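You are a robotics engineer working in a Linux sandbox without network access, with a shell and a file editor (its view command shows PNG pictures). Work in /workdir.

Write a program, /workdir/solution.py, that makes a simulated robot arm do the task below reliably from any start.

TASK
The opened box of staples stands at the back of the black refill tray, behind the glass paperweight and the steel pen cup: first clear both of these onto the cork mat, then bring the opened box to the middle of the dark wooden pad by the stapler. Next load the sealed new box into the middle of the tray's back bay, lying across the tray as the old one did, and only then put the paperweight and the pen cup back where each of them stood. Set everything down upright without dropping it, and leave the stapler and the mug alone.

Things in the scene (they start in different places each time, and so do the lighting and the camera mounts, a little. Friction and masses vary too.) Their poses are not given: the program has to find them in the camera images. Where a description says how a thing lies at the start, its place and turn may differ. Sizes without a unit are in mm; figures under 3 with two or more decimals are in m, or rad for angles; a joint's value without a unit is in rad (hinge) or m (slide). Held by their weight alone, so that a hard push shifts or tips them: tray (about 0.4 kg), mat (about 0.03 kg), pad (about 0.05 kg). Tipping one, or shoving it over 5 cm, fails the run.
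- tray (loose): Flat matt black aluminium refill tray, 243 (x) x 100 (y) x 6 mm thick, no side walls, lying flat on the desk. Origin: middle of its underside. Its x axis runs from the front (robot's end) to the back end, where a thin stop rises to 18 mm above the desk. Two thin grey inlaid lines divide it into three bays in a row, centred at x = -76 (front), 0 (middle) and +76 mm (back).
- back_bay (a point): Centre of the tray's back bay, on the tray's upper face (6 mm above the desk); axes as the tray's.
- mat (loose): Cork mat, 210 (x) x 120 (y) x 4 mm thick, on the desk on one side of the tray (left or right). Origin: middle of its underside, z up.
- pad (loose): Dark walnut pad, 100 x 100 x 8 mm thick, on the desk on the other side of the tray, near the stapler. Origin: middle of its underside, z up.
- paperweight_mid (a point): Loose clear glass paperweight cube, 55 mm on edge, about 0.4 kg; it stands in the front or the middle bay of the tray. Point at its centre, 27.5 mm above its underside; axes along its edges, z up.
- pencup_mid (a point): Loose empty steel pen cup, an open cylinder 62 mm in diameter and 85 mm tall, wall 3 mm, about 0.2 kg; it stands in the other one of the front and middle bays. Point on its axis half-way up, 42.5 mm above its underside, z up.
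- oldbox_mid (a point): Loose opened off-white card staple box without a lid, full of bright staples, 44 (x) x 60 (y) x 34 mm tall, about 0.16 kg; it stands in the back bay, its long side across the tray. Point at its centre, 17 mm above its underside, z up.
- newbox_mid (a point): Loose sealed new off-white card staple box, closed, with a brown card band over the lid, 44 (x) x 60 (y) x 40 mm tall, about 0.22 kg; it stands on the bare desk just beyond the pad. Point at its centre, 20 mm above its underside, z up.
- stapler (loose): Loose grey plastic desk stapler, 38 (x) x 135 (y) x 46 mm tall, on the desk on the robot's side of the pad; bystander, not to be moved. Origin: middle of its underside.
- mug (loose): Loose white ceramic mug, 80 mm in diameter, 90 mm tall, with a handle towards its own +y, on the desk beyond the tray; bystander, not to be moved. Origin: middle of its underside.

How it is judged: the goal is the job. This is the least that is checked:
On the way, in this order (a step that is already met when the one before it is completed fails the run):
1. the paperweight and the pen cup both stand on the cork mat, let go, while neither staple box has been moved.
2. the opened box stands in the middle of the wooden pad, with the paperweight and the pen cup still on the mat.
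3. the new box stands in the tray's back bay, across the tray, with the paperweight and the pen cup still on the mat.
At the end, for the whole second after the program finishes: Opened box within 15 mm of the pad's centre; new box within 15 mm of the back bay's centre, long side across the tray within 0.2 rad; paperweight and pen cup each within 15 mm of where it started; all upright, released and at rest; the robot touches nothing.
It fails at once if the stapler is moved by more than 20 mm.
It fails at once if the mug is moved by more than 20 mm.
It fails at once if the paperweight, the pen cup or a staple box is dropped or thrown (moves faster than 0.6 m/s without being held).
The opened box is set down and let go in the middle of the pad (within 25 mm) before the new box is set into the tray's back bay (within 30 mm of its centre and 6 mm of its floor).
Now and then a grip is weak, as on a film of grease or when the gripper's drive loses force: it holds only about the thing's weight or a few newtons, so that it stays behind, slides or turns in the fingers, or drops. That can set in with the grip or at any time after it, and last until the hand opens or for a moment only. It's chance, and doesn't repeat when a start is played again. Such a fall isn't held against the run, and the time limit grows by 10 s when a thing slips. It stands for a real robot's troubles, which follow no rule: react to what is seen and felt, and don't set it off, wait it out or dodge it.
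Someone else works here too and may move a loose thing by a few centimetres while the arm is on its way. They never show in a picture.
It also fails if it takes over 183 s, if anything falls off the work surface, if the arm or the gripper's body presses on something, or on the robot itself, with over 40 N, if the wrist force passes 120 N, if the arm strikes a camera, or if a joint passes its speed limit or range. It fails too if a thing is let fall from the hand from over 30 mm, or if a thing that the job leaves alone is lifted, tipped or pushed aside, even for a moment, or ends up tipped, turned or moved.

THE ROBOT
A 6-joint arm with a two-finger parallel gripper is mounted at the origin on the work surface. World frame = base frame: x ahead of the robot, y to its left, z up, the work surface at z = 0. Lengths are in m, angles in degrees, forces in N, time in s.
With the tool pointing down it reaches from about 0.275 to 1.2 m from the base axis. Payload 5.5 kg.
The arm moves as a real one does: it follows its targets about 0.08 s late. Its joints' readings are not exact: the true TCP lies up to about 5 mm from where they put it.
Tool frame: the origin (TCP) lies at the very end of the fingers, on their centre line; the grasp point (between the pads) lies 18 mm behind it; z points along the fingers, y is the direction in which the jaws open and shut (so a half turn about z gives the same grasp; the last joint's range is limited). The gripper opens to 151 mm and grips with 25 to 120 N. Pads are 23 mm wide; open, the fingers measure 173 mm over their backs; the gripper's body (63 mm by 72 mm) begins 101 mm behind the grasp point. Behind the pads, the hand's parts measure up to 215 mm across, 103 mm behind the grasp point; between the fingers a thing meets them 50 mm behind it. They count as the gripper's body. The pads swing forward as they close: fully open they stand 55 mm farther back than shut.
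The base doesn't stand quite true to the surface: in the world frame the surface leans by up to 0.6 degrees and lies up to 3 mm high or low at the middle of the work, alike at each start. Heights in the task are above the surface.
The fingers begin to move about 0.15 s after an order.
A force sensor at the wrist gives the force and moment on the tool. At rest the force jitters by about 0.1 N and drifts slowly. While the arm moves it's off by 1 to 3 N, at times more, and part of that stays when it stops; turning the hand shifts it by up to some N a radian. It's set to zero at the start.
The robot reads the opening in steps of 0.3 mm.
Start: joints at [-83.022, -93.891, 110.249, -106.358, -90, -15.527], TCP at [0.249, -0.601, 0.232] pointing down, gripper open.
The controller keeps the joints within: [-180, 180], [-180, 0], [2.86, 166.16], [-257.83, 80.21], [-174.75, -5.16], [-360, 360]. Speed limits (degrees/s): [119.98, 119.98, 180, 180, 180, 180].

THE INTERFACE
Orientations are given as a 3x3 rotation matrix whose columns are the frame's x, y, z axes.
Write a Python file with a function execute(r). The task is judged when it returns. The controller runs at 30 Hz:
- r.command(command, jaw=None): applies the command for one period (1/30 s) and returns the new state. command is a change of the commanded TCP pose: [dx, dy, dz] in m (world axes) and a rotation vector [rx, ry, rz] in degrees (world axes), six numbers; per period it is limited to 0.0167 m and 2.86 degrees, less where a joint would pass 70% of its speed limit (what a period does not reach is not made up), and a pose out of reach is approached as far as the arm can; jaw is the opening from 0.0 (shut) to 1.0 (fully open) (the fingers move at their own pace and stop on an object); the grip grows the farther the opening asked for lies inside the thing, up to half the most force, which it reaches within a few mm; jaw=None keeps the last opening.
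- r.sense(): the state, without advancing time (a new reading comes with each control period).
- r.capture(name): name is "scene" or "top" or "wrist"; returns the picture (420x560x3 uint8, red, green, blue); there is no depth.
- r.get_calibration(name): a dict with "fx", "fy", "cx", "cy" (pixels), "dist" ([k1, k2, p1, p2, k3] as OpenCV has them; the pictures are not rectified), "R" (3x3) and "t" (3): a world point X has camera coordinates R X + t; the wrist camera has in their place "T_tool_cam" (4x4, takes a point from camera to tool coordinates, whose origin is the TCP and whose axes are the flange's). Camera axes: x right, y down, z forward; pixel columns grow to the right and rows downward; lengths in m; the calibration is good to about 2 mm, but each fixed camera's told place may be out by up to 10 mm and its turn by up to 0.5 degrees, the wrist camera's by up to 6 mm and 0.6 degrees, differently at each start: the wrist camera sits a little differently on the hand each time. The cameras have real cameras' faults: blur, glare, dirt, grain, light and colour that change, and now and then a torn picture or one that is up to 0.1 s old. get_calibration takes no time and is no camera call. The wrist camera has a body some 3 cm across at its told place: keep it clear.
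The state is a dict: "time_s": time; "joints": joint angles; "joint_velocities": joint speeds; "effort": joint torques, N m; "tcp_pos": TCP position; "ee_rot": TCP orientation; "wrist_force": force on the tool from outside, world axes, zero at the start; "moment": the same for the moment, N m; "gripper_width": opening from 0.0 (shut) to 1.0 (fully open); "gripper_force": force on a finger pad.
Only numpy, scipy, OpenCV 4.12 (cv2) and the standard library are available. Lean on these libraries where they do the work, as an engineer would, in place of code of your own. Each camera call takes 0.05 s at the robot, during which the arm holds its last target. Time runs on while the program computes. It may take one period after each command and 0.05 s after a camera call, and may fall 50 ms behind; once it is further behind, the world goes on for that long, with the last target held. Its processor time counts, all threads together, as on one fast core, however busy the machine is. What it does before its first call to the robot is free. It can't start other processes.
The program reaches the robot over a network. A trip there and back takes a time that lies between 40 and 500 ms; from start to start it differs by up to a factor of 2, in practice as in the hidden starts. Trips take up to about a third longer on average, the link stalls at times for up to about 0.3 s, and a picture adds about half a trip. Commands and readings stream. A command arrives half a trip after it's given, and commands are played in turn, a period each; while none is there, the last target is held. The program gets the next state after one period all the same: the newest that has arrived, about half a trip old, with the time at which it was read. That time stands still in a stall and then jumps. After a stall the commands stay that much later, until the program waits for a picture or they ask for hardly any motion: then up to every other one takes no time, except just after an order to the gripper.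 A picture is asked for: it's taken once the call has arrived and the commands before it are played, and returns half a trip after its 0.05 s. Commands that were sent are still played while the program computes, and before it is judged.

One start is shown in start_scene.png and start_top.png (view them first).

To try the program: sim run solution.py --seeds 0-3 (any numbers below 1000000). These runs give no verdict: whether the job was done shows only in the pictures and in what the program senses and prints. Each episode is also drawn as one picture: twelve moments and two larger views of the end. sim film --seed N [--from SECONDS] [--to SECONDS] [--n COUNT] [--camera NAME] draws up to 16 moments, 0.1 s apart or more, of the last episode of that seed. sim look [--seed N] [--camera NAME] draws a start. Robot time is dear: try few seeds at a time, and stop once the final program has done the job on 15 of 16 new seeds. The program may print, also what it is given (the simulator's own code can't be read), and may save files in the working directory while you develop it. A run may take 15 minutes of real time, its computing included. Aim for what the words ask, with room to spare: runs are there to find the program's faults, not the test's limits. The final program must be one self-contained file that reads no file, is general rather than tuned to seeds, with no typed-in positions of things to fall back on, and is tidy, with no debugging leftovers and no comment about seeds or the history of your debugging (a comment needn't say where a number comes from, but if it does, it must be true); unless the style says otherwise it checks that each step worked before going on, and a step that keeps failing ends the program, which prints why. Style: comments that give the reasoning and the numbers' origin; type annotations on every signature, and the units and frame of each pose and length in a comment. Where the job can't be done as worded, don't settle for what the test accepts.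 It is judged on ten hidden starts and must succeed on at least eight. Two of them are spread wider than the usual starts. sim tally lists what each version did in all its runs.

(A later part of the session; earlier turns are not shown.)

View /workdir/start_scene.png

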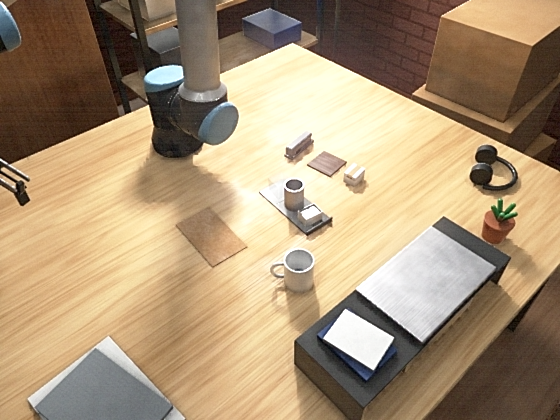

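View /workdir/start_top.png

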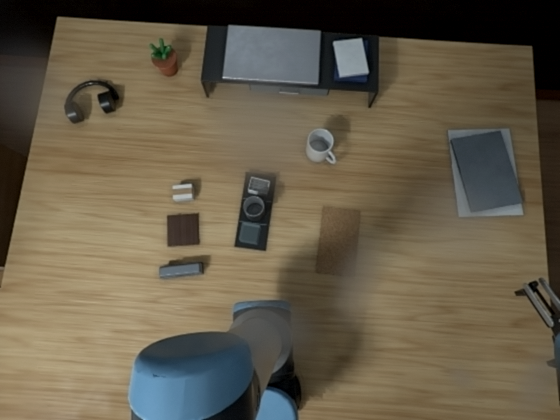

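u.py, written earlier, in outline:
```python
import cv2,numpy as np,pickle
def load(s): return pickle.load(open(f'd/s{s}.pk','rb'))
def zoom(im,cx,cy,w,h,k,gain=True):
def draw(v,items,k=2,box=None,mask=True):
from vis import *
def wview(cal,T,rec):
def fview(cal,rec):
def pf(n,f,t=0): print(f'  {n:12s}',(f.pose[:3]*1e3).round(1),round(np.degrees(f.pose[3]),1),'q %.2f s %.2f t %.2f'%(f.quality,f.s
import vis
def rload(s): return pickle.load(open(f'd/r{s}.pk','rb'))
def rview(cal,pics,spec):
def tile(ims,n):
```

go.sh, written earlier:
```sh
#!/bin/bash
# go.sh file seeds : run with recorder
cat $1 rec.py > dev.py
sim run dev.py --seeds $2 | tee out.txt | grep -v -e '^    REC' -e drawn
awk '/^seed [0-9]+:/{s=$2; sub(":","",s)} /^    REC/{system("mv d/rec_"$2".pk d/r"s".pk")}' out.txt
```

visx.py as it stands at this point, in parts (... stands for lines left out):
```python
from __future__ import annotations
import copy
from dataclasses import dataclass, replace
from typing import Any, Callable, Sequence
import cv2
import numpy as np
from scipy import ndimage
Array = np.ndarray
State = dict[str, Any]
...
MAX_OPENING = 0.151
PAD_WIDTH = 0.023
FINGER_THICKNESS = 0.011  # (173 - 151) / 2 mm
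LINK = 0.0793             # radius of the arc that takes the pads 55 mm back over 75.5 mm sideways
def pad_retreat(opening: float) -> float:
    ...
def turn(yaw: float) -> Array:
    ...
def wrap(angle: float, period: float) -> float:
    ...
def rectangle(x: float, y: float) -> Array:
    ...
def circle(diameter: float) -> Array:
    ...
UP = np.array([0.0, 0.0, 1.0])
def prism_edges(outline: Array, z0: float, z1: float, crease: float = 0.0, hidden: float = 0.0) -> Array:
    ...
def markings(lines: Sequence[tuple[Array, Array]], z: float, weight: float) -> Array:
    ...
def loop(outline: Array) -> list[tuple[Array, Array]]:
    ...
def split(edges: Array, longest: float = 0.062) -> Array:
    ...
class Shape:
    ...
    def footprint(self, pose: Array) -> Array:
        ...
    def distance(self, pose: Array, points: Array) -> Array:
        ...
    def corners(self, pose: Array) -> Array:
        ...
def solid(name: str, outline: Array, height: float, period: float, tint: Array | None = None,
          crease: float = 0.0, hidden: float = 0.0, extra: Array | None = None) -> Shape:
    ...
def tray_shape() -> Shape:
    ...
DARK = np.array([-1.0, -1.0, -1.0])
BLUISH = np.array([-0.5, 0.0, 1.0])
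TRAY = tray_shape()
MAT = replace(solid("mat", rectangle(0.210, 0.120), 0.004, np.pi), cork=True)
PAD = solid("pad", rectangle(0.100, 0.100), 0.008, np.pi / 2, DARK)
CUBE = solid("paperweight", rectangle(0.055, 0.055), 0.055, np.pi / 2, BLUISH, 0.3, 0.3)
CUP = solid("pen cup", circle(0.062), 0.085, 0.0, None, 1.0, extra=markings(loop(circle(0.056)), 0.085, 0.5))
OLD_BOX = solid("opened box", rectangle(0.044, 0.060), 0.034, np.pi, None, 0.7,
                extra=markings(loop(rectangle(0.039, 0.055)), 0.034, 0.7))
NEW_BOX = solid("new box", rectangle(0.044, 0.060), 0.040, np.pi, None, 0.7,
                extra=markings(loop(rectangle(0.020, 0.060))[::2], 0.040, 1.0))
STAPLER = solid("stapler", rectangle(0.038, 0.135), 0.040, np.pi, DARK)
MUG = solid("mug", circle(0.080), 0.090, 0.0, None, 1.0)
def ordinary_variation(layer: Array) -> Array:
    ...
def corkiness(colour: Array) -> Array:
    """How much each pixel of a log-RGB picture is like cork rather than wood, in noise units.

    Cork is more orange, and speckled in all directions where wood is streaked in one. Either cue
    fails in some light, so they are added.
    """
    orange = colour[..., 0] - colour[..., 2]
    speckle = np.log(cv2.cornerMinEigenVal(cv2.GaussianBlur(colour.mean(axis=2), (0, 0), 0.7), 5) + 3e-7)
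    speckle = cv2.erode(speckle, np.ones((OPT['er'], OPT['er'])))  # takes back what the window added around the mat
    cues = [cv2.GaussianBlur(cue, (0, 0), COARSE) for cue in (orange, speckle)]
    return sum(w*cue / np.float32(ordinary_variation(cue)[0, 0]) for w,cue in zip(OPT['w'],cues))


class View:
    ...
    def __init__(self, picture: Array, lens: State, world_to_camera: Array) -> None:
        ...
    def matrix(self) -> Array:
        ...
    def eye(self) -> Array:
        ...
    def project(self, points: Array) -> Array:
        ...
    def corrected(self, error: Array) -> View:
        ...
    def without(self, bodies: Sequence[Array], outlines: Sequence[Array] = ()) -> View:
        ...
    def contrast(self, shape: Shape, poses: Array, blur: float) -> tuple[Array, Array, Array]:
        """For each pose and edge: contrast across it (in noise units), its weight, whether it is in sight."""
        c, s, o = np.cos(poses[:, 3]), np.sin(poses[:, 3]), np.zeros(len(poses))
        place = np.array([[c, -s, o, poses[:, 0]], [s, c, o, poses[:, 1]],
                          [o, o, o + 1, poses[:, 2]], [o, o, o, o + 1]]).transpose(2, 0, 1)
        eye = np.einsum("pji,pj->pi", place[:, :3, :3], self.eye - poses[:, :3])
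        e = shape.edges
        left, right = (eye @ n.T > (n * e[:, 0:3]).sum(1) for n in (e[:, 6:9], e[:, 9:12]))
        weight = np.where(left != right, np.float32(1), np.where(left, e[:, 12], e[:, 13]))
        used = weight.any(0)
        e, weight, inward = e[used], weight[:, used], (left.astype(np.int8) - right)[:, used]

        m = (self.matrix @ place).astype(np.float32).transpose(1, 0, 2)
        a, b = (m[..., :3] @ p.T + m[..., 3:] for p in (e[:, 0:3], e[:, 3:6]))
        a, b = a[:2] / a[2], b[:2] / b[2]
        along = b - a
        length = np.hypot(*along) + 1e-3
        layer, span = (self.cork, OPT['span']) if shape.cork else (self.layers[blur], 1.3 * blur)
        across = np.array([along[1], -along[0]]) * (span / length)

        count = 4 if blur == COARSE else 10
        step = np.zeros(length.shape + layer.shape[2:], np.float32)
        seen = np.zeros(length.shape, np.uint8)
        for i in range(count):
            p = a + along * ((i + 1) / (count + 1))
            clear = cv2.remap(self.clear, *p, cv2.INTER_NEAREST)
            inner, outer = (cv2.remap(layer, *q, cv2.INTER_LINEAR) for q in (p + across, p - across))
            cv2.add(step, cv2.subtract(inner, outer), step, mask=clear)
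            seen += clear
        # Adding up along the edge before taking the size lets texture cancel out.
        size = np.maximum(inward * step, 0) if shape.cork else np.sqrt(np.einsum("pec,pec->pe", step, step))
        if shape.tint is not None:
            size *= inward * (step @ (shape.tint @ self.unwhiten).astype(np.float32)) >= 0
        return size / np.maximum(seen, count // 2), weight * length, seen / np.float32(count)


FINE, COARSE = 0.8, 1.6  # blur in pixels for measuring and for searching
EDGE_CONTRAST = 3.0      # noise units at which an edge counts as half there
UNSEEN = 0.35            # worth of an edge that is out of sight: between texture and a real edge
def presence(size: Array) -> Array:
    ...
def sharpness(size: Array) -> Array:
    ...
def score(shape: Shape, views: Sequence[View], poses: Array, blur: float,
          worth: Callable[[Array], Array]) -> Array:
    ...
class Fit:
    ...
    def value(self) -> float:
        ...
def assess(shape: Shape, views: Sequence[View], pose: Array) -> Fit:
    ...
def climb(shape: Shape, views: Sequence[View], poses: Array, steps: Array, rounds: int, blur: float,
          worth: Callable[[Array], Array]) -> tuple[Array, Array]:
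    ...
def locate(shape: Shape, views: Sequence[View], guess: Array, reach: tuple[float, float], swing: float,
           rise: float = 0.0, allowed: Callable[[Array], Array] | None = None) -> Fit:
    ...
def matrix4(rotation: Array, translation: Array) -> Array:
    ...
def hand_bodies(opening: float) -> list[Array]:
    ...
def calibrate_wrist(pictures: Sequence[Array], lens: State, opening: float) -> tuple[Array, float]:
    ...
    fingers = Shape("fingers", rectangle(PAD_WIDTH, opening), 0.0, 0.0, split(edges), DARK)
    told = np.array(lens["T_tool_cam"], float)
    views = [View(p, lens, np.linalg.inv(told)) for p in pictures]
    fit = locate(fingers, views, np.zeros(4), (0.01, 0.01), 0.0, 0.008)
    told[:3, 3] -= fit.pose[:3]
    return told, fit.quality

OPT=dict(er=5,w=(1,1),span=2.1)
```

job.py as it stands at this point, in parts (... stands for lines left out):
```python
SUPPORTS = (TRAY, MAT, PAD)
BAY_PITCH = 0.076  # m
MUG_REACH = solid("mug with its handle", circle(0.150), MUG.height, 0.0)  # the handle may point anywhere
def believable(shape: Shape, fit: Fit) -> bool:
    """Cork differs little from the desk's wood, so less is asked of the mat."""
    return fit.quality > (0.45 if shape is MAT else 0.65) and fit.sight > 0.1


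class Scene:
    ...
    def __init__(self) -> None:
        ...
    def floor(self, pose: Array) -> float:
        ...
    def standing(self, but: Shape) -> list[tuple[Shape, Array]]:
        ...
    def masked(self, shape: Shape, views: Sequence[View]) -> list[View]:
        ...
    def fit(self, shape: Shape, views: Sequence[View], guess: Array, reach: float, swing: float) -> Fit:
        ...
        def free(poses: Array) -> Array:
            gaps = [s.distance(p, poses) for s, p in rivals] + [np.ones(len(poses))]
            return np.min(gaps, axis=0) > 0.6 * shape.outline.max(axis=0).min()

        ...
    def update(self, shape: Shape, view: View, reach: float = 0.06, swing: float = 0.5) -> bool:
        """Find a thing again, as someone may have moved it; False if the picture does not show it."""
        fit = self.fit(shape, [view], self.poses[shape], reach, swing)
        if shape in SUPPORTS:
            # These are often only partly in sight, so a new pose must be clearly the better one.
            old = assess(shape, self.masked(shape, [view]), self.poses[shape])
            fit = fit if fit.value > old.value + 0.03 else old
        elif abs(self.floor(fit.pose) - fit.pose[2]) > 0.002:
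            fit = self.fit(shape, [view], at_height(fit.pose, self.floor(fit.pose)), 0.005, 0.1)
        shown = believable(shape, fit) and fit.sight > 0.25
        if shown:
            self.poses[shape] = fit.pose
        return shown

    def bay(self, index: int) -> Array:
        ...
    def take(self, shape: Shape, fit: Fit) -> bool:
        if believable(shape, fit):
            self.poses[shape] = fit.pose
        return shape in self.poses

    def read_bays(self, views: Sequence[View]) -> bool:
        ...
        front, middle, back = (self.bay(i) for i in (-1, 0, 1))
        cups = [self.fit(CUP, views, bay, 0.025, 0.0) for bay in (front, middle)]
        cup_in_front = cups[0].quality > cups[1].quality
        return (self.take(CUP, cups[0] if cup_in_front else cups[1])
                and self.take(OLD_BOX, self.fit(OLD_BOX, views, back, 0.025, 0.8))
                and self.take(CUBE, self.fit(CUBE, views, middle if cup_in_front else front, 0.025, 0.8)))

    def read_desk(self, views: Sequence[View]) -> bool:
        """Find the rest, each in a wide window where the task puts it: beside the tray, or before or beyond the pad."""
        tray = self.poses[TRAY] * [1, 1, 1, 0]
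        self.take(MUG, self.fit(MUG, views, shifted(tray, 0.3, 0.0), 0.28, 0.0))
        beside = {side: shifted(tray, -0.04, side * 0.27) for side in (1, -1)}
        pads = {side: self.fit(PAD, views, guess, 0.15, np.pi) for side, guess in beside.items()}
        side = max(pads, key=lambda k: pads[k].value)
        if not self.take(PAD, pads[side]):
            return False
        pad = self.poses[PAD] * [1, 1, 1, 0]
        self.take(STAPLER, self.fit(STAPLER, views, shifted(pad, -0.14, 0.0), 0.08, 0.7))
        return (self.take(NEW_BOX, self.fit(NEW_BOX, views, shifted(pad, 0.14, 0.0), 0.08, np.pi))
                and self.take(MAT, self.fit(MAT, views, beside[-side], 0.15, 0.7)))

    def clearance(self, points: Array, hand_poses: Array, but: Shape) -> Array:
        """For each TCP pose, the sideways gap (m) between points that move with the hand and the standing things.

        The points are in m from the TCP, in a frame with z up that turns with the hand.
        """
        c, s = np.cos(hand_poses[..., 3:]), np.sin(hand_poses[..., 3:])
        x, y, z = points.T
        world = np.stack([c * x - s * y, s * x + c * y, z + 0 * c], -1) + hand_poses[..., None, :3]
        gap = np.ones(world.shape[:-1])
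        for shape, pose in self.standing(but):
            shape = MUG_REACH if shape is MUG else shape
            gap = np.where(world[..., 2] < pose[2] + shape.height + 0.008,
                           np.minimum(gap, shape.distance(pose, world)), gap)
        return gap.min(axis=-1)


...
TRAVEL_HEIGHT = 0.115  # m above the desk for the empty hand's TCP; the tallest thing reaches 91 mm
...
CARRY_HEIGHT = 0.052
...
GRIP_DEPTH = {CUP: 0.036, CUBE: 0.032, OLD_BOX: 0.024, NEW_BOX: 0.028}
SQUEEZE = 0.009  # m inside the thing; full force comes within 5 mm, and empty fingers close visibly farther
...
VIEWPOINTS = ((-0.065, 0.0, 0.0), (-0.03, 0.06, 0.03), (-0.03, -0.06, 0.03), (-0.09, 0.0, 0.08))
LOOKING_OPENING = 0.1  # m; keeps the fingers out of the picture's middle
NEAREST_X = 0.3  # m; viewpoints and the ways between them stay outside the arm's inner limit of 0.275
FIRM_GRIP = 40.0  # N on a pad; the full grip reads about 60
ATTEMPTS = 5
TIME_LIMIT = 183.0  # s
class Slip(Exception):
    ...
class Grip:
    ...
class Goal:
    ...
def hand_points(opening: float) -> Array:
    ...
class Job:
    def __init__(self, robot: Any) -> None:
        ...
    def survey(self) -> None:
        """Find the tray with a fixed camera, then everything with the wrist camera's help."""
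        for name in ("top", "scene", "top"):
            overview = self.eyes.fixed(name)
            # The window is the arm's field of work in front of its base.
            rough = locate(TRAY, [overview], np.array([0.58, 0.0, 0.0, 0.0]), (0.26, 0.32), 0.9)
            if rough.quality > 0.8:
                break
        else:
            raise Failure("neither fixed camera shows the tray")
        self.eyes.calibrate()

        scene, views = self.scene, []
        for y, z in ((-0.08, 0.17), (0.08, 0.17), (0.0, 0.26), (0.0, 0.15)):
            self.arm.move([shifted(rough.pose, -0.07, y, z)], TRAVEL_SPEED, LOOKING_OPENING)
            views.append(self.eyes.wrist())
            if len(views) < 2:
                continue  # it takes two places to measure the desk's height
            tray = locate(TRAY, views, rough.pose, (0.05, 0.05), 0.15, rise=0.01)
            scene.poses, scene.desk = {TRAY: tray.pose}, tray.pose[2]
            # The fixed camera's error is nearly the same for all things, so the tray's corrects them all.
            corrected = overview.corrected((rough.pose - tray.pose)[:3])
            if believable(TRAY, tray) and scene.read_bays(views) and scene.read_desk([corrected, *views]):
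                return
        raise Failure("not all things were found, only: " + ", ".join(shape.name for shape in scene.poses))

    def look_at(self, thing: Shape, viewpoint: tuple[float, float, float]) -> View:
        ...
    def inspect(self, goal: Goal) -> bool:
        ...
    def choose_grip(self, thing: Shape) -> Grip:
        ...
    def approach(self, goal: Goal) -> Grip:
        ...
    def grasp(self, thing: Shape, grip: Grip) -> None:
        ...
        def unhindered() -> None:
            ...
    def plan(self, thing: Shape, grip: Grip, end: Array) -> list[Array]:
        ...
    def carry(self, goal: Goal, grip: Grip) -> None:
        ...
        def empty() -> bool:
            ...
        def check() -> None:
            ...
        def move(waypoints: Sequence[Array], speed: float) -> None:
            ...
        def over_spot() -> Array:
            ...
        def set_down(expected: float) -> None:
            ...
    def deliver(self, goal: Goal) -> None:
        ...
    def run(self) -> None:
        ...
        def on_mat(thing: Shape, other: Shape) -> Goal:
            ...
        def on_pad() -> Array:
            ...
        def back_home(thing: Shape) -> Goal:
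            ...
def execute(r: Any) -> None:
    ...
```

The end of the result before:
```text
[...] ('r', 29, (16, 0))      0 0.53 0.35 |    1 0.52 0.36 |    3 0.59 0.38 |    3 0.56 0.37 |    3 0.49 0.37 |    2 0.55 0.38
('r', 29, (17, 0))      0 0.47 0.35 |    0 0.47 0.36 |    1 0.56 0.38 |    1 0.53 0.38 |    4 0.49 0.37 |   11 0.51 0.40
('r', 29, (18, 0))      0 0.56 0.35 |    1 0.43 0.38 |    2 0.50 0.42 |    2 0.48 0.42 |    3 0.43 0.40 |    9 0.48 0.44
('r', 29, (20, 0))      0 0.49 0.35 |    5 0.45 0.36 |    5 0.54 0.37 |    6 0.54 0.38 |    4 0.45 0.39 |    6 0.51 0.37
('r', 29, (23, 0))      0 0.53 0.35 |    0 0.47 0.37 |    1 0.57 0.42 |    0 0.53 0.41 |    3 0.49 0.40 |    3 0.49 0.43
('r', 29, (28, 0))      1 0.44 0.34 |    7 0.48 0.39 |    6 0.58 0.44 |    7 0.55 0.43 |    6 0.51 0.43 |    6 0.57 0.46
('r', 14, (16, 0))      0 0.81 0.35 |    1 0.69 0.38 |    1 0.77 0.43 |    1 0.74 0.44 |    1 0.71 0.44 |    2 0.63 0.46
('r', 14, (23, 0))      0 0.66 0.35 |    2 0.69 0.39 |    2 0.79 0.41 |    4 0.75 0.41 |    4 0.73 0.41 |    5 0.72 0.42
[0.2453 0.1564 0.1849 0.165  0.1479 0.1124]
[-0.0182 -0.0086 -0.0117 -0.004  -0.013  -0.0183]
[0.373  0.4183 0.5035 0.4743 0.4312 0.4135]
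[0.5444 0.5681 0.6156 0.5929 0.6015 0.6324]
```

```bash
cd /workdir; cat > t7.py <<'E'
import visx as V, cv2, numpy as np, u, t5
ims=[]
for o in (dict(er=5,w=(.7,.7),span=3),dict(er=5,w=(.6,.6),span=5)):
  V.OPT.update(o)
  for kind,s,i in [('s',23,4),('s',23,6),('s',23,0)]+[('r',23,k) for k in range(1,5)]+[('s',29,6)]:
    if kind=='r':
        cal,pics,tr,fits=u.rload(s);f=fits[34];spec=f[1][i]
        v=V.View(pics[spec[0]][1],cal[pics[spec[0]][0]],spec[1]);v.clear=np.unpackbits(spec[2]).reshape(420,560)
    else:
        cal,lg,tr=u.load(s);T,_=V.calibrate_wrist([lg[3][1]],cal['wrist'],.151);v=t5.mk(cal,lg[i],T)
    f=V.locate(V.MAT,[v],np.array([.52,-.18,0,0]),(.12,.07),.5);print(kind,s,i,f)
    c=v.project(f.pose[None,:3])[0]
    ims.append(u.draw(v,[(V.MAT,f.pose)],1,(c[0],c[1],240,240)))
    v.picture=cv2.cvtColor(np.clip(100+(v.cork-np.median(v.cork))*12,0,255).astype(np.uint8),cv2.COLOR_GRAY2BGR)
    ims.append(u.draw(v,[(V.MAT,f.pose)],1,(c[0],c[1],240,240)))
cv2.imwrite('m0.png',u.tile(ims,8))
E
python3 t7.py
```

View /workdir/m0.png

```text
s 23 4 Fit(pose=array([ 0.5078, -0.1594,  0.    , -0.0731]), quality=0.6037347922980986, sight=1.0)
s 23 6 Fit(pose=array([ 0.5278, -0.1604,  0.    , -0.0564]), quality=0.6308168385008932, sight=1.0)
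s 23 0 Fit(pose=array([ 0.5109, -0.1896,  0.    , -0.0679]), quality=0.5926425777085995, sight=1.0)
r 23 1 Fit(pose=array([ 0.5285, -0.1452,  0.    , -0.0678]), quality=0.5937592643287338, sight=1.0)
r 23 2 Fit(pose=array([ 0.5284, -0.1638,  0.    , -0.0877]), quality=0.5234942617811846, sight=1.0)
r 23 3 Fit(pose=array([ 0.5279, -0.1423,  0.    , -0.0779]), quality=0.5948442087454462, sight=1.0)
r 23 4 Fit(pose=array([ 0.5282, -0.157 ,  0.    , -0.0526]), quality=0.6158744579307949, sight=1.0)
s 29 6 Fit(pose=array([ 0.5133, -0.1727,  0.    , -0.0274]), quality=0.5644597780706851, sight=1.0)
s 23 4 Fit(pose=array([ 0.5085, -0.1701,  0.    , -0.0753]), quality=0.6864455993516156, sight=1.0)
s 23 6 Fit(pose=array([ 0.5286, -0.1532,  0.    , -0.076 ]), quality=0.7434213485757353, sight=1.0)
s 23 0 Fit(pose=array([ 0.5121, -0.1921,  0.    , -0.0652]), quality=0.601377774291034, sight=1.0)
r 23 1 Fit(pose=array([ 0.5281, -0.1531,  0.    , -0.068 ]), quality=0.6808328242332272, sight=1.0)
r 23 2 Fit(pose=array([ 0.527 , -0.1658,  0.    , -0.0711]), quality=0.5645955332191783, sight=1.0)
r 23 3 Fit(pose=array([ 0.5278, -0.1534,  0.    , -0.0452]), quality=0.6741825590250833, sight=1.0)
r 23 4 Fit(pose=array([ 0.5281, -0.1534,  0.    , -0.0682]), quality=0.7086610570600503, sight=1.0)
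s 29 6 Fit(pose=array([ 0.5138, -0.1708,  0.    , -0.0364]), quality=0.6174851366219568, sight=1.0)
```

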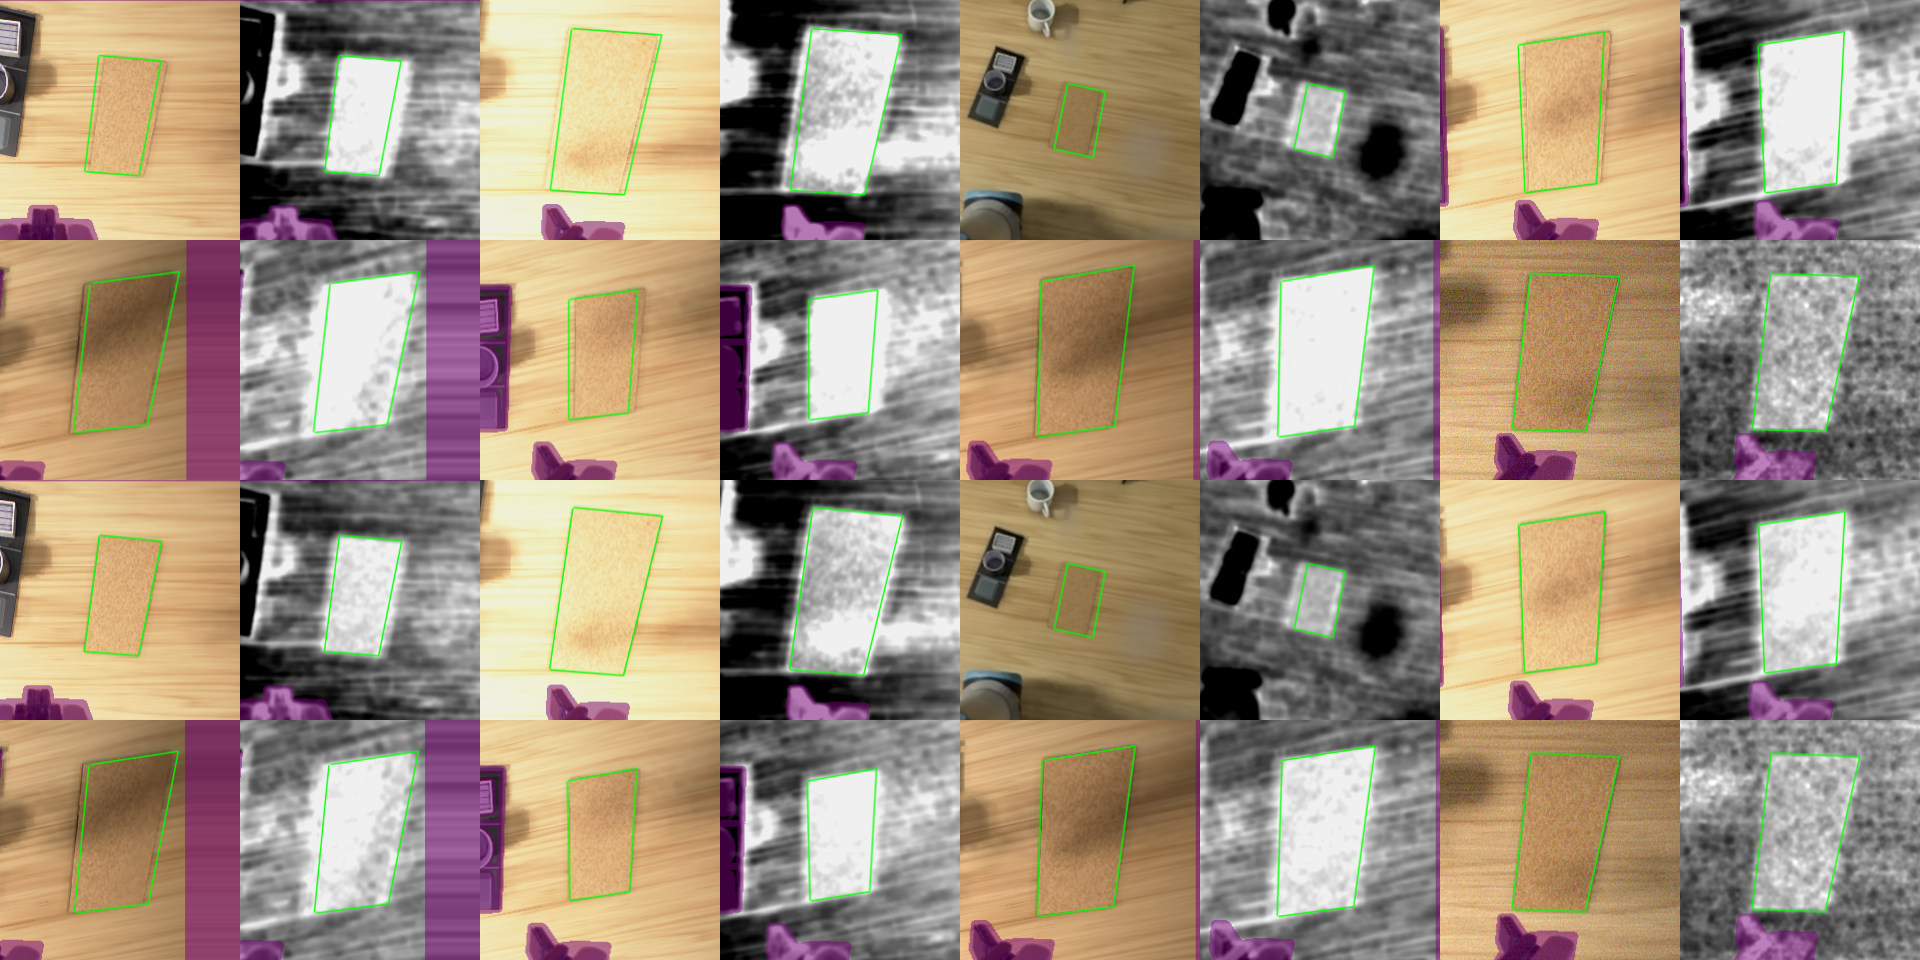

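```bash
cd /workdir; python3 - <<'E'
def rep(s,a,b):
    assert s.count(a)==1,a
    return s.replace(a,b)
s=open('visx.py').read()
s=rep(s,"\nOPT=dict(er=5,w=(1,1),span=2.1)\n","")
s=rep(s,"(OPT['er'], OPT['er'])","(7, 7)")
s=rep(s,"sum(w*cue / np.float32(ordinary_variation(cue)[0, 0]) for w,cue in zip(OPT['w'],cues))","0.6 * sum(cue / np.float32(ordinary_variation(cue)[0, 0]) for cue in cues)")
s=rep(s,'''        layer, span = (self.cork, OPT['span']) if shape.cork else (self.layers[blur], 1.3 * blur)
''','''        layer, span, usable = self.layers[blur], 1.3 * blur, self.clear
        if shape.cork:  # texture has no sharp border: compare 5 pixels to either side, away from what covers it
            layer, span, usable = self.cork, 5.0, cv2.erode(self.clear, np.ones((9, 9)))
''')
s=rep(s,"cv2.remap(self.clear, *p","cv2.remap(usable, *p")
open('vis.py','w').write(s)

s=open('job.py').read()
a=s.index('    def read_desk');b=s.index('    def clearance')
s=s[:a]+'''    def read_desk(self, overview: View, close: Sequence[View]) -> bool:
        """Find the rest, each in a wide window where the task puts it: beside the tray, or before or beyond the pad."""
        def seek(shape: Shape, guesses: Sequence[Array], reach: float, swing: float) -> bool:
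            # The overview is quickest and sees everything, but the cork's speckle needs the close views.
            sources = (close, [overview]) if shape.cork else ([overview], close)
            return any(self.take(shape, max((self.fit(shape, views, guess, reach, swing) for guess in guesses),
                                            key=lambda fit: fit.value)) for views in sources)

        tray = self.poses[TRAY] * [1, 1, 1, 0]
        self.take(MUG, self.fit(MUG, [overview], shifted(tray, 0.3, 0.0), 0.28, 0.0))
        if not seek(PAD, [shifted(tray, -0.04, y) for y in (-0.27, 0.27)], 0.15, np.pi):
            return False
        pad = self.poses[PAD] * [1, 1, 1, 0]
        seek(STAPLER, [shifted(pad, -0.14, 0.0)], 0.08, 0.7)
        return (seek(NEW_BOX, [shifted(pad, 0.14, 0.0)], 0.08, np.pi)
                and seek(MAT, [shifted(tray, -0.04, 0.27 * np.sign(tray[1] - pad[1]))], 0.14, 0.6))

'''+s[b:]
s=rep(s,"scene.read_desk([corrected, *views])","scene.read_desk(corrected, views)")
open('job.py','w').write(s)
E
cat > t8.py <<'E'
from u import *
import sys
from multiprocessing import Pool
cv2.setNumThreads(1)
def job(s):
    cal,pics,tr,fits=rload(s);out=[]
    for i,f in enumerate(fits):
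        if f[0] not in SH or len(f[1])>1 or pics[f[1][0][0]][0]!='wrist' or f[0] in('tray',): continue
        sh=SH[f[0]];v=rview(cal,pics,f[1][0])
        g=locate(sh,[v],f[2],*f[3][:2])
        m=.012 if sh is MAT else .002
        v2=v.without([sh.corners(g.pose+[a,b,0,0]) for a in (-m,m) for b in (-m,m)])
        half=sh.outline.max()
        n=locate(sh,[v2],f[2],(half*2+.03,)*2,min(f[3][1],.5),allowed=lambda p:np.linalg.norm((p-g.pose)[:,:2],axis=1)>half*1.7)
        out.append((s,i,f[0],np.linalg.norm((g.pose-f[4])[:2])*1e3,g.quality,g.sight,n.quality,n.sight))
    return out
if __name__=='__main__':
    R=sum(Pool(4).map(job,[int(a) for a in sys.argv[1:]]),[])
    for n in SH:
        r=[x for x in R if x[2]==n]
        if not r: continue
        print(n,len(r),'max shift %.1f'%max(x[3] for x in r))
        print('  true lowest ',[(x[0],x[1],round(x[4],2),round(x[5],2)) for x in sorted(r,key=lambda x:x[4])[:7]])
        print('  false highest',[(x[0],x[1],round(x[6],2),round(x[7],2)) for x in sorted(r,key=lambda x:-x[6]*(x[7]>.25))[:7]])
        print('  false median',np.median([x[6] for x in r]).round(2))
E
OMP_NUM_THREADS=1 python3 t8.py 0 1 2 14 29
```

```text
mat 37 max shift 13.4
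  true lowest  [(29, 20, 0.55, 0.83), (29, 30, 0.56, 0.82), (29, 13, 0.56, 0.97), (29, 24, 0.58, 0.8), (2, 24, 0.61, 0.8), (29, 26, 0.63, 0.78), (29, 18, 0.63, 1.0)]
  false highest [(0, 19, 0.92, 0.78), (0, 23, 0.89, 0.58), (0, 22, 0.83, 0.77), (0, 13, 0.79, 0.88), (0, 17, 0.76, 0.72), (0, 16, 0.73, 0.74), (14, 13, 0.72, 0.31)]
  false median 0.61
pad 24 max shift 0.1
  true lowest  [(29, 35, 0.88, 0.55), (29, 36, 0.91, 0.53), (14, 34, 0.91, 0.54), (29, 37, 0.91, 1.0), (14, 33, 0.92, 0.53), (0, 25, 0.94, 1.0), (29, 32, 0.94, 0.77)]
  false highest [(2, 31, 0.69, 0.54), (14, 35, 0.67, 0.41), (2, 29, 0.65, 0.55), (2, 26, 0.64, 0.55), (1, 25, 0.61, 0.53), (0, 25, 0.56, 0.56), (2, 35, 0.56, 0.5)]
  false median 0.54
paperweight 39 max shift 0.3
  true lowest  [(29, 53, 0.56, 0.78), (29, 27, 0.61, 1.0), (29, 50, 0.61, 1.0), (29, 48, 0.61, 1.0), (29, 29, 0.62, 1.0), (29, 25, 0.62, 1.0), (29, 46, 0.64, 1.0)]
  false highest [(1, 20, 0.73, 0.29), (14, 56, 0.7, 0.42), (14, 21, 0.66, 0.45), (14, 48, 0.64, 0.46), (0, 39, 0.6, 0.33), (14, 22, 0.58, 0.45), (0, 21, 0.57, 0.33)]
  false median 0.0
pen cup 27 max shift 0.1
  true lowest  [(29, 15, 0.82, 0.68), (29, 19, 0.84, 1.0), (1, 15, 0.85, 0.95), (29, 14, 0.86, 0.72), (2, 15, 0.87, 0.74), (14, 15, 0.9, 0.95), (0, 14, 0.91, 0.78)]
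  false highest [(29, 15, 0.6, 0.35), (29, 14, 0.59, 0.33), (14, 15, 0.58, 0.34), (0, 15, 0.57, 0.59), (14, 14, 0.57, 0.29), (0, 14, 0.57, 0.57), (2, 15, 0.57, 0.55)]
  false median 0.52
opened box 24 max shift 0.4
  true lowest  [(14, 29, 0.89, 1.0), (29, 34, 0.89, 0.86), (2, 33, 0.93, 0.85), (2, 28, 0.93, 0.85), (0, 27, 0.94, 0.87), (29, 33, 0.96, 1.0), (14, 32, 0.96, 0.76)]
  false highest [(1, 30, 0.77, 0.54), (14, 31, 0.77, 0.42), (0, 30, 0.7, 0.57), (0, 54, 0.68, 0.63), (0, 27, 0.62, 0.63), (0, 26, 0.6, 0.66), (14, 36, 0.59, 0.69)]
  false median 0.53
new box 19 max shift 0.1
  true lowest  [(29, 41, 0.88, 1.0), (29, 40, 0.91, 1.0), (1, 33, 0.92, 1.0), (0, 32, 0.93, 1.0), (0, 33, 0.94, 1.0), (14, 39, 0.94, 1.0), (29, 44, 0.96, 1.0)]
  false highest [(0, 33, 0.79, 0.42), (0, 32, 0.71, 0.56), (0, 36, 0.61, 0.67), (1, 33, 0.58, 0.38), (2, 38, 0.57, 0.43), (2, 43, 0.55, 0.59), (14, 58, 0.54, 0.29)]
  false median 0.52
```

```bash
cd /workdir; cat > t9.py <<'E'
from u import *
ims=[]
for s,i in ((0,19),(0,23),(0,22),(0,13),(14,13),(2,24),(29,20),(1,13)):
    cal,pics,tr,fits=rload(s);f=fits[i];sh=MAT;v=rview(cal,pics,f[1][0])
    g=locate(sh,[v],f[2],*f[3][:2]);m=.012
    v2=v.without([sh.corners(g.pose+[a,b,0,0]) for a in (-m,m) for b in (-m,m)])
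    n=locate(sh,[v2],f[2],(.24,)*2,.5,allowed=lambda p:np.linalg.norm((p-g.pose)[:,:2],axis=1)>.18)
    print(s,i,g,n)
    v.picture=cv2.cvtColor(np.clip(100+(v.cork-np.median(v.cork))*5,0,255).astype(np.uint8),cv2.COLOR_GRAY2BGR)
    ims.append(draw(v,[(MAT,g.pose),(MAT,n.pose)],1))
cv2.imwrite('m0.png',tile(ims,4))
E
python3 t9.py
```

View /workdir/m0.png

```text
0 19 Fit(pose=array([ 0.466 , -0.2507, -0.0007,  0.1161]), quality=0.9097021846215315, sight=0.7224963684757602) Fit(pose=array([ 0.5063, -0.038 , -0.0007, -0.231 ]), quality=0.9165003263251834, sight=0.7772618616203905)
0 23 Fit(pose=array([ 0.4636, -0.254 , -0.0007,  0.1312]), quality=0.88665776321647, sight=0.7371720777866618) Fit(pose=array([ 0.505 , -0.0354, -0.0007, -0.2487]), quality=0.887803775319609, sight=0.5763130459490752)
0 22 Fit(pose=array([ 0.4681, -0.2592, -0.0007,  0.1019]), quality=0.920292587344619, sight=0.7391409947756817) Fit(pose=array([ 0.5042, -0.0361, -0.0007, -0.2449]), quality=0.8348066885356514, sight=0.7728787288321569)
0 13 Fit(pose=array([ 0.469 , -0.2562, -0.0007,  0.0799]), quality=0.8943374539013789, sight=0.9771594373411256) Fit(pose=array([ 0.559 , -0.0516, -0.0007, -0.2412]), quality=0.7867246886848993, sight=0.880754603971988)
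14 13 Fit(pose=array([0.546 , 0.2883, 0.    , 0.0583]), quality=0.7797348807820284, sight=0.7710648396400589) Fit(pose=array([0.5998, 0.0368, 0.    , 0.1472]), quality=0.723090625564061, sight=0.31217890133199105)
2 24 Fit(pose=array([ 0.5083, -0.2029, -0.0003, -0.1909]), quality=0.6148974150274666, sight=0.7967035677986053) Fit(pose=array([ 0.6604, -0.0936, -0.0003,  0.0036]), quality=0.818457164512274, sight=0.20012234080062374)
29 20 Fit(pose=array([ 0.5125, -0.1701, -0.0015, -0.0165]), quality=0.5520486404259417, sight=0.8297934469421323) Fit(pose=array([ 0.613 ,  0.0751, -0.0015, -0.0896]), quality=0.6685109371775653, sight=0.24850824632948953)
1 13 Fit(pose=array([ 0.4495, -0.1776, -0.0009, -0.0118]), quality=0.9033638186673558, sight=0.9632963643111927) Fit(pose=array([ 0.3838,  0.0741, -0.0009,  0.3101]), quality=0.5505271467458962, sight=0.6937533963654252)
```

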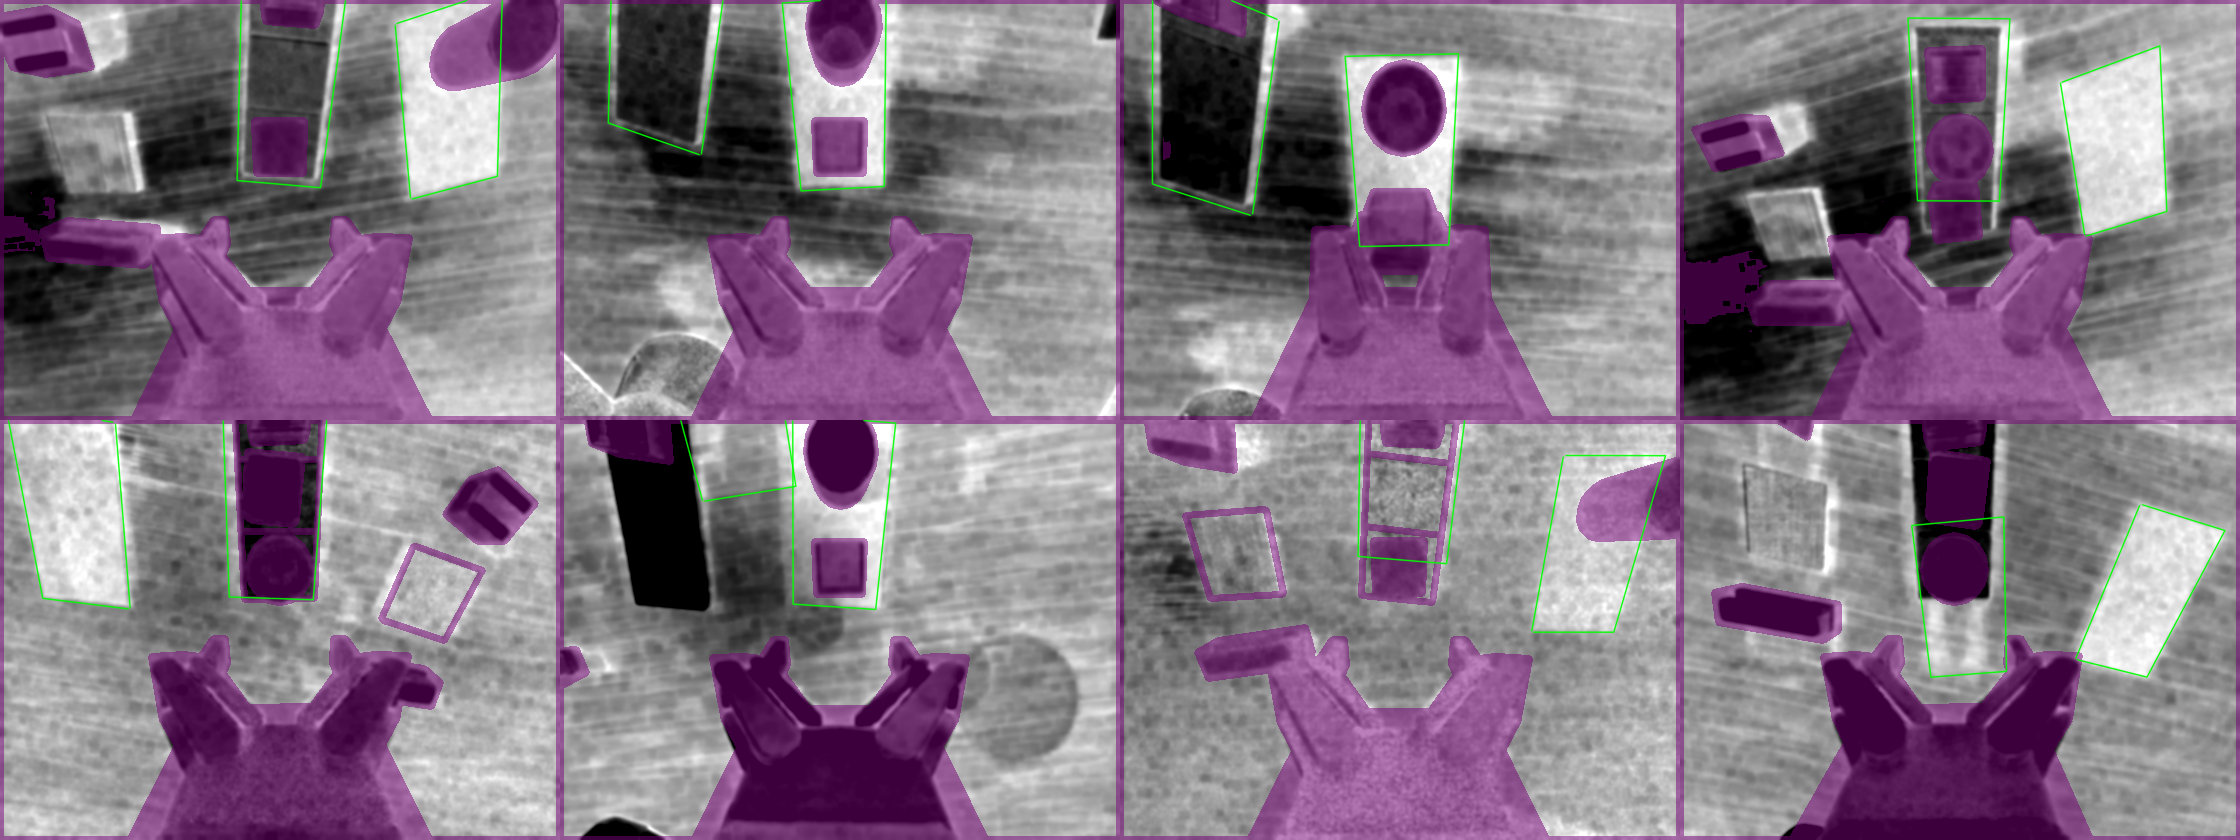

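```bash
cd /workdir; python3 - <<'E'
def rep(s,a,b):
    assert s.count(a)==1,a
    return s.replace(a,b)
s=open('job.py').read()
s=rep(s,'''    """Cork differs little from the desk's wood, so less is asked of the mat."""
    return fit.quality > (0.45 if shape is MAT else 0.65) and fit.sight > 0.1
''','''    """Measured qualities: from 0.55 for cork and glass in a grainy picture, over 0.8 for the other things."""
    return fit.quality > (0.46 if shape in (MAT, CUBE) else 0.68) and fit.sight > 0.25
''')
s=rep(s,'''        shown = believable(shape, fit) and fit.sight > 0.25
        if shown:
            self.poses[shape] = fit.pose
        return shown
''','''        return self.take(shape, fit)
''')
s=rep(s,'''        if believable(shape, fit):
            self.poses[shape] = fit.pose
        return shape in self.poses
''','''        """Note a fit's pose if it can be believed."""
        if believable(shape, fit):
            self.poses[shape] = fit.pose
        return believable(shape, fit)
''')
s=rep(s,'> 0.6 * shape.outline','> 0.8 * shape.outline')
open('job.py','w').write(s)
E
cat vis.py act.py job.py > e1.py; time ./go.sh e1.py 23;./go.sh e1.py 29; ./go.sh e1.py 3-6
```

```text
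seed 23: ran (65.64 s, 4.71 s of it while the program computed)
  peaks (forces smoothed over 0.04 s; joint_speed as a share of its limit): {'wrist_N': 20.95, 'joint_speed': 0.31}; upsets: ['mat was moved 27 mm at 3.2 s']
  printed:
       touch True 1.6
     23.8 s: pen cup is 0.8 mm and 0.0 deg from its place on the mat
       touch True 1.4
     46.0 s: paperweight is 6.4 mm and 0.6 deg from its place on the mat
    stopped: no two pictures agree on where the opened box is
1 run
seed 29: ran (137.82 s, 8.82 s of it while the program computed)
  peaks (forces smoothed over 0.04 s; joint_speed as a share of its limit): {'wrist_N': 25.84, 'joint_speed': 0.32}
  printed:
       touch True 1.6
     26.1 s: pen cup is 7.4 mm and 0.0 deg from its place on the mat
       touch True 1.5
     47.9 s: paperweight is 4.2 mm and 1.2 deg from its place on the mat
       touch True -0.4
     67.0 s: opened box is 1.1 mm and 0.1 deg from its place on the pad
     73.5 s: new box: it slipped out of the fingers
     75.5 s: new box is 252.5 mm and 1.0 deg from its place on the tray
       touch True 4.7
     91.5 s: new box is 5.2 mm and 0.6 deg from its place on the tray
       touch True -0.5
    112.9 s: paperweight is 2.4 mm and 0.3 deg from its place on the tray
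       touch True -0.5
    130.6 s: pen cup is 2.0 mm and 0.0 deg from its place on the tray
    132.0 s: paperweight is 2.3 mm and 0.3 deg from its place on the tray
    133.8 s: new box is 6.0 mm and 0.1 deg from its place on the tray
    136.1 s: opened box is 1.0 mm and 0.2 deg from its place on the pad
    done
1 run
seed 3: ran (125.5 s, 8.71 s of it while the program computed)
  peaks (forces smoothed over 0.04 s; joint_speed as a share of its limit): {'wrist_N': 20.87, 'joint_speed': 0.26}; upsets: ['mat was moved 25 mm at 2.8 s']
  printed:
       touch True 1.4
     21.4 s: pen cup is 6.1 mm and 0.0 deg from its place on the mat
       touch True 1.4
     40.5 s: paperweight is 3.5 mm and 0.1 deg from its place on the mat
     46.6 s: opened box: it slipped out of the fingers
     48.5 s: opened box is 297.9 mm and 6.2 deg from its place on the pad
       touch True -0.6
     64.6 s: opened box is 1.1 mm and 0.5 deg from its place on the pad
       touch True 1.6
     83.1 s: new box is 1.1 mm and 0.0 deg from its place on the tray
       touch True -0.5
    102.5 s: paperweight is 1.2 mm and 0.6 deg from its place on the tray
       touch True -0.2
    118.6 s: pen cup is 1.3 mm and 0.0 deg from its place on the tray
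    120.1 s: paperweight is 1.3 mm and 0.0 deg from its place on the tray
    121.5 s: new box is 2.5 mm and 0.3 deg from its place on the tray
    123.7 s: opened box is 1.2 mm and 0.2 deg from its place on the pad
    done
seed 4: ran (136.05 s, 8.04 s of it while the program computed)
  peaks (forces smoothed over 0.04 s; joint_speed as a share of its limit): {'wrist_N': 23.33, 'joint_speed': 0.29}
  printed:
       touch True 1.6
     24.4 s: pen cup is 1.3 mm and 0.0 deg from its place on the mat
       touch True 1.5
     46.3 s: paperweight is 1.5 mm and 0.0 deg from its place on the mat
       touch True -0.6
     70.0 s: opened box is 3.1 mm and 0.3 deg from its place on the pad
       touch True 1.5
     90.3 s: new box is 1.1 mm and 0.4 deg from its place on the tray
       touch True -0.6
    111.3 s: paperweight is 1.4 mm and 0.3 deg from its place on the tray
       touch True -0.4
    128.7 s: pen cup is 1.4 mm and 0.0 deg from its place on the tray
    130.1 s: paperweight is 1.8 mm and 0.2 deg from its place on the tray
    131.8 s: new box is 0.4 mm and 0.7 deg from its place on the tray
    134.2 s: opened box is 3.1 mm and 0.0 deg from its place on the pad
    done
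seed 5: ran (115.63 s, 7.33 s of it while the program computed)
  peaks (forces smoothed over 0.04 s; joint_speed as a share of its limit): {'wrist_N': 27.03, 'joint_speed': 0.35}
  printed:
       touch True -0.3
     21.7 s: pen cup is 4.7 mm and 0.0 deg from its place on the mat
       touch True -0.3
     41.8 s: paperweight is 0.7 mm and 0.6 deg from its place on the mat
       touch True 1.4
     57.9 s: opened box is 2.1 mm and 0.5 deg from its place on the pad
       touch True -0.4
     73.9 s: new box is 0.9 mm and 0.3 deg from its place on the tray
       touch True 1.3
     93.2 s: paperweight is 0.5 mm and 0.2 deg from its place on the tray
       touch True 1.2
    109.1 s: pen cup is 1.9 mm and 0.0 deg from its place on the tray
    110.3 s: paperweight is 0.5 mm and 1.5 deg from its place on the tray
    111.7 s: new box is 5.1 mm and 0.3 deg from its place on the tray
    113.9 s: opened box is 2.1 mm and 0.5 deg from its place on the pad
    done
seed 6: ran (141.92 s, 9.37 s of it while the program computed)
  peaks (forces smoothed over 0.04 s; joint_speed as a share of its limit): {'wrist_N': 23.03, 'joint_speed': 0.34}
  printed:
       touch True -0.2
     26.8 s: pen cup is 4.6 mm and 0.0 deg from its place on the mat
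       touch True -0.5
     47.3 s: paperweight is 1.7 mm and 3.4 deg from its place on the mat
       touch False -5.1
     66.3 s: opened box is 3.5 mm and 0.0 deg from its place on the pad
       touch True -0.4
     83.7 s: new box is 18.1 mm and 1.0 deg from its place on the tray
       touch True 0.5
     98.0 s: new box is 0.6 mm and 0.0 deg from its place on the tray
       touch True 1.4
    118.5 s: paperweight is 1.3 mm and 0.1 deg from its place on the tray
       touch True 1.5
    134.8 s: pen cup is 0.6 mm and 0.0 deg from its place on the tray
    136.2 s: paperweight is 1.4 mm and 0.1 deg from its place on the tray
    137.8 s: new box is 1.4 mm and 0.6 deg from its place on the tray
    140.1 s: opened box is 3.5 mm and 0.0 deg from its place on the pad
    done
4 run

real	0m48.994s
user	0m0.042s
sys	0m0.010s
```

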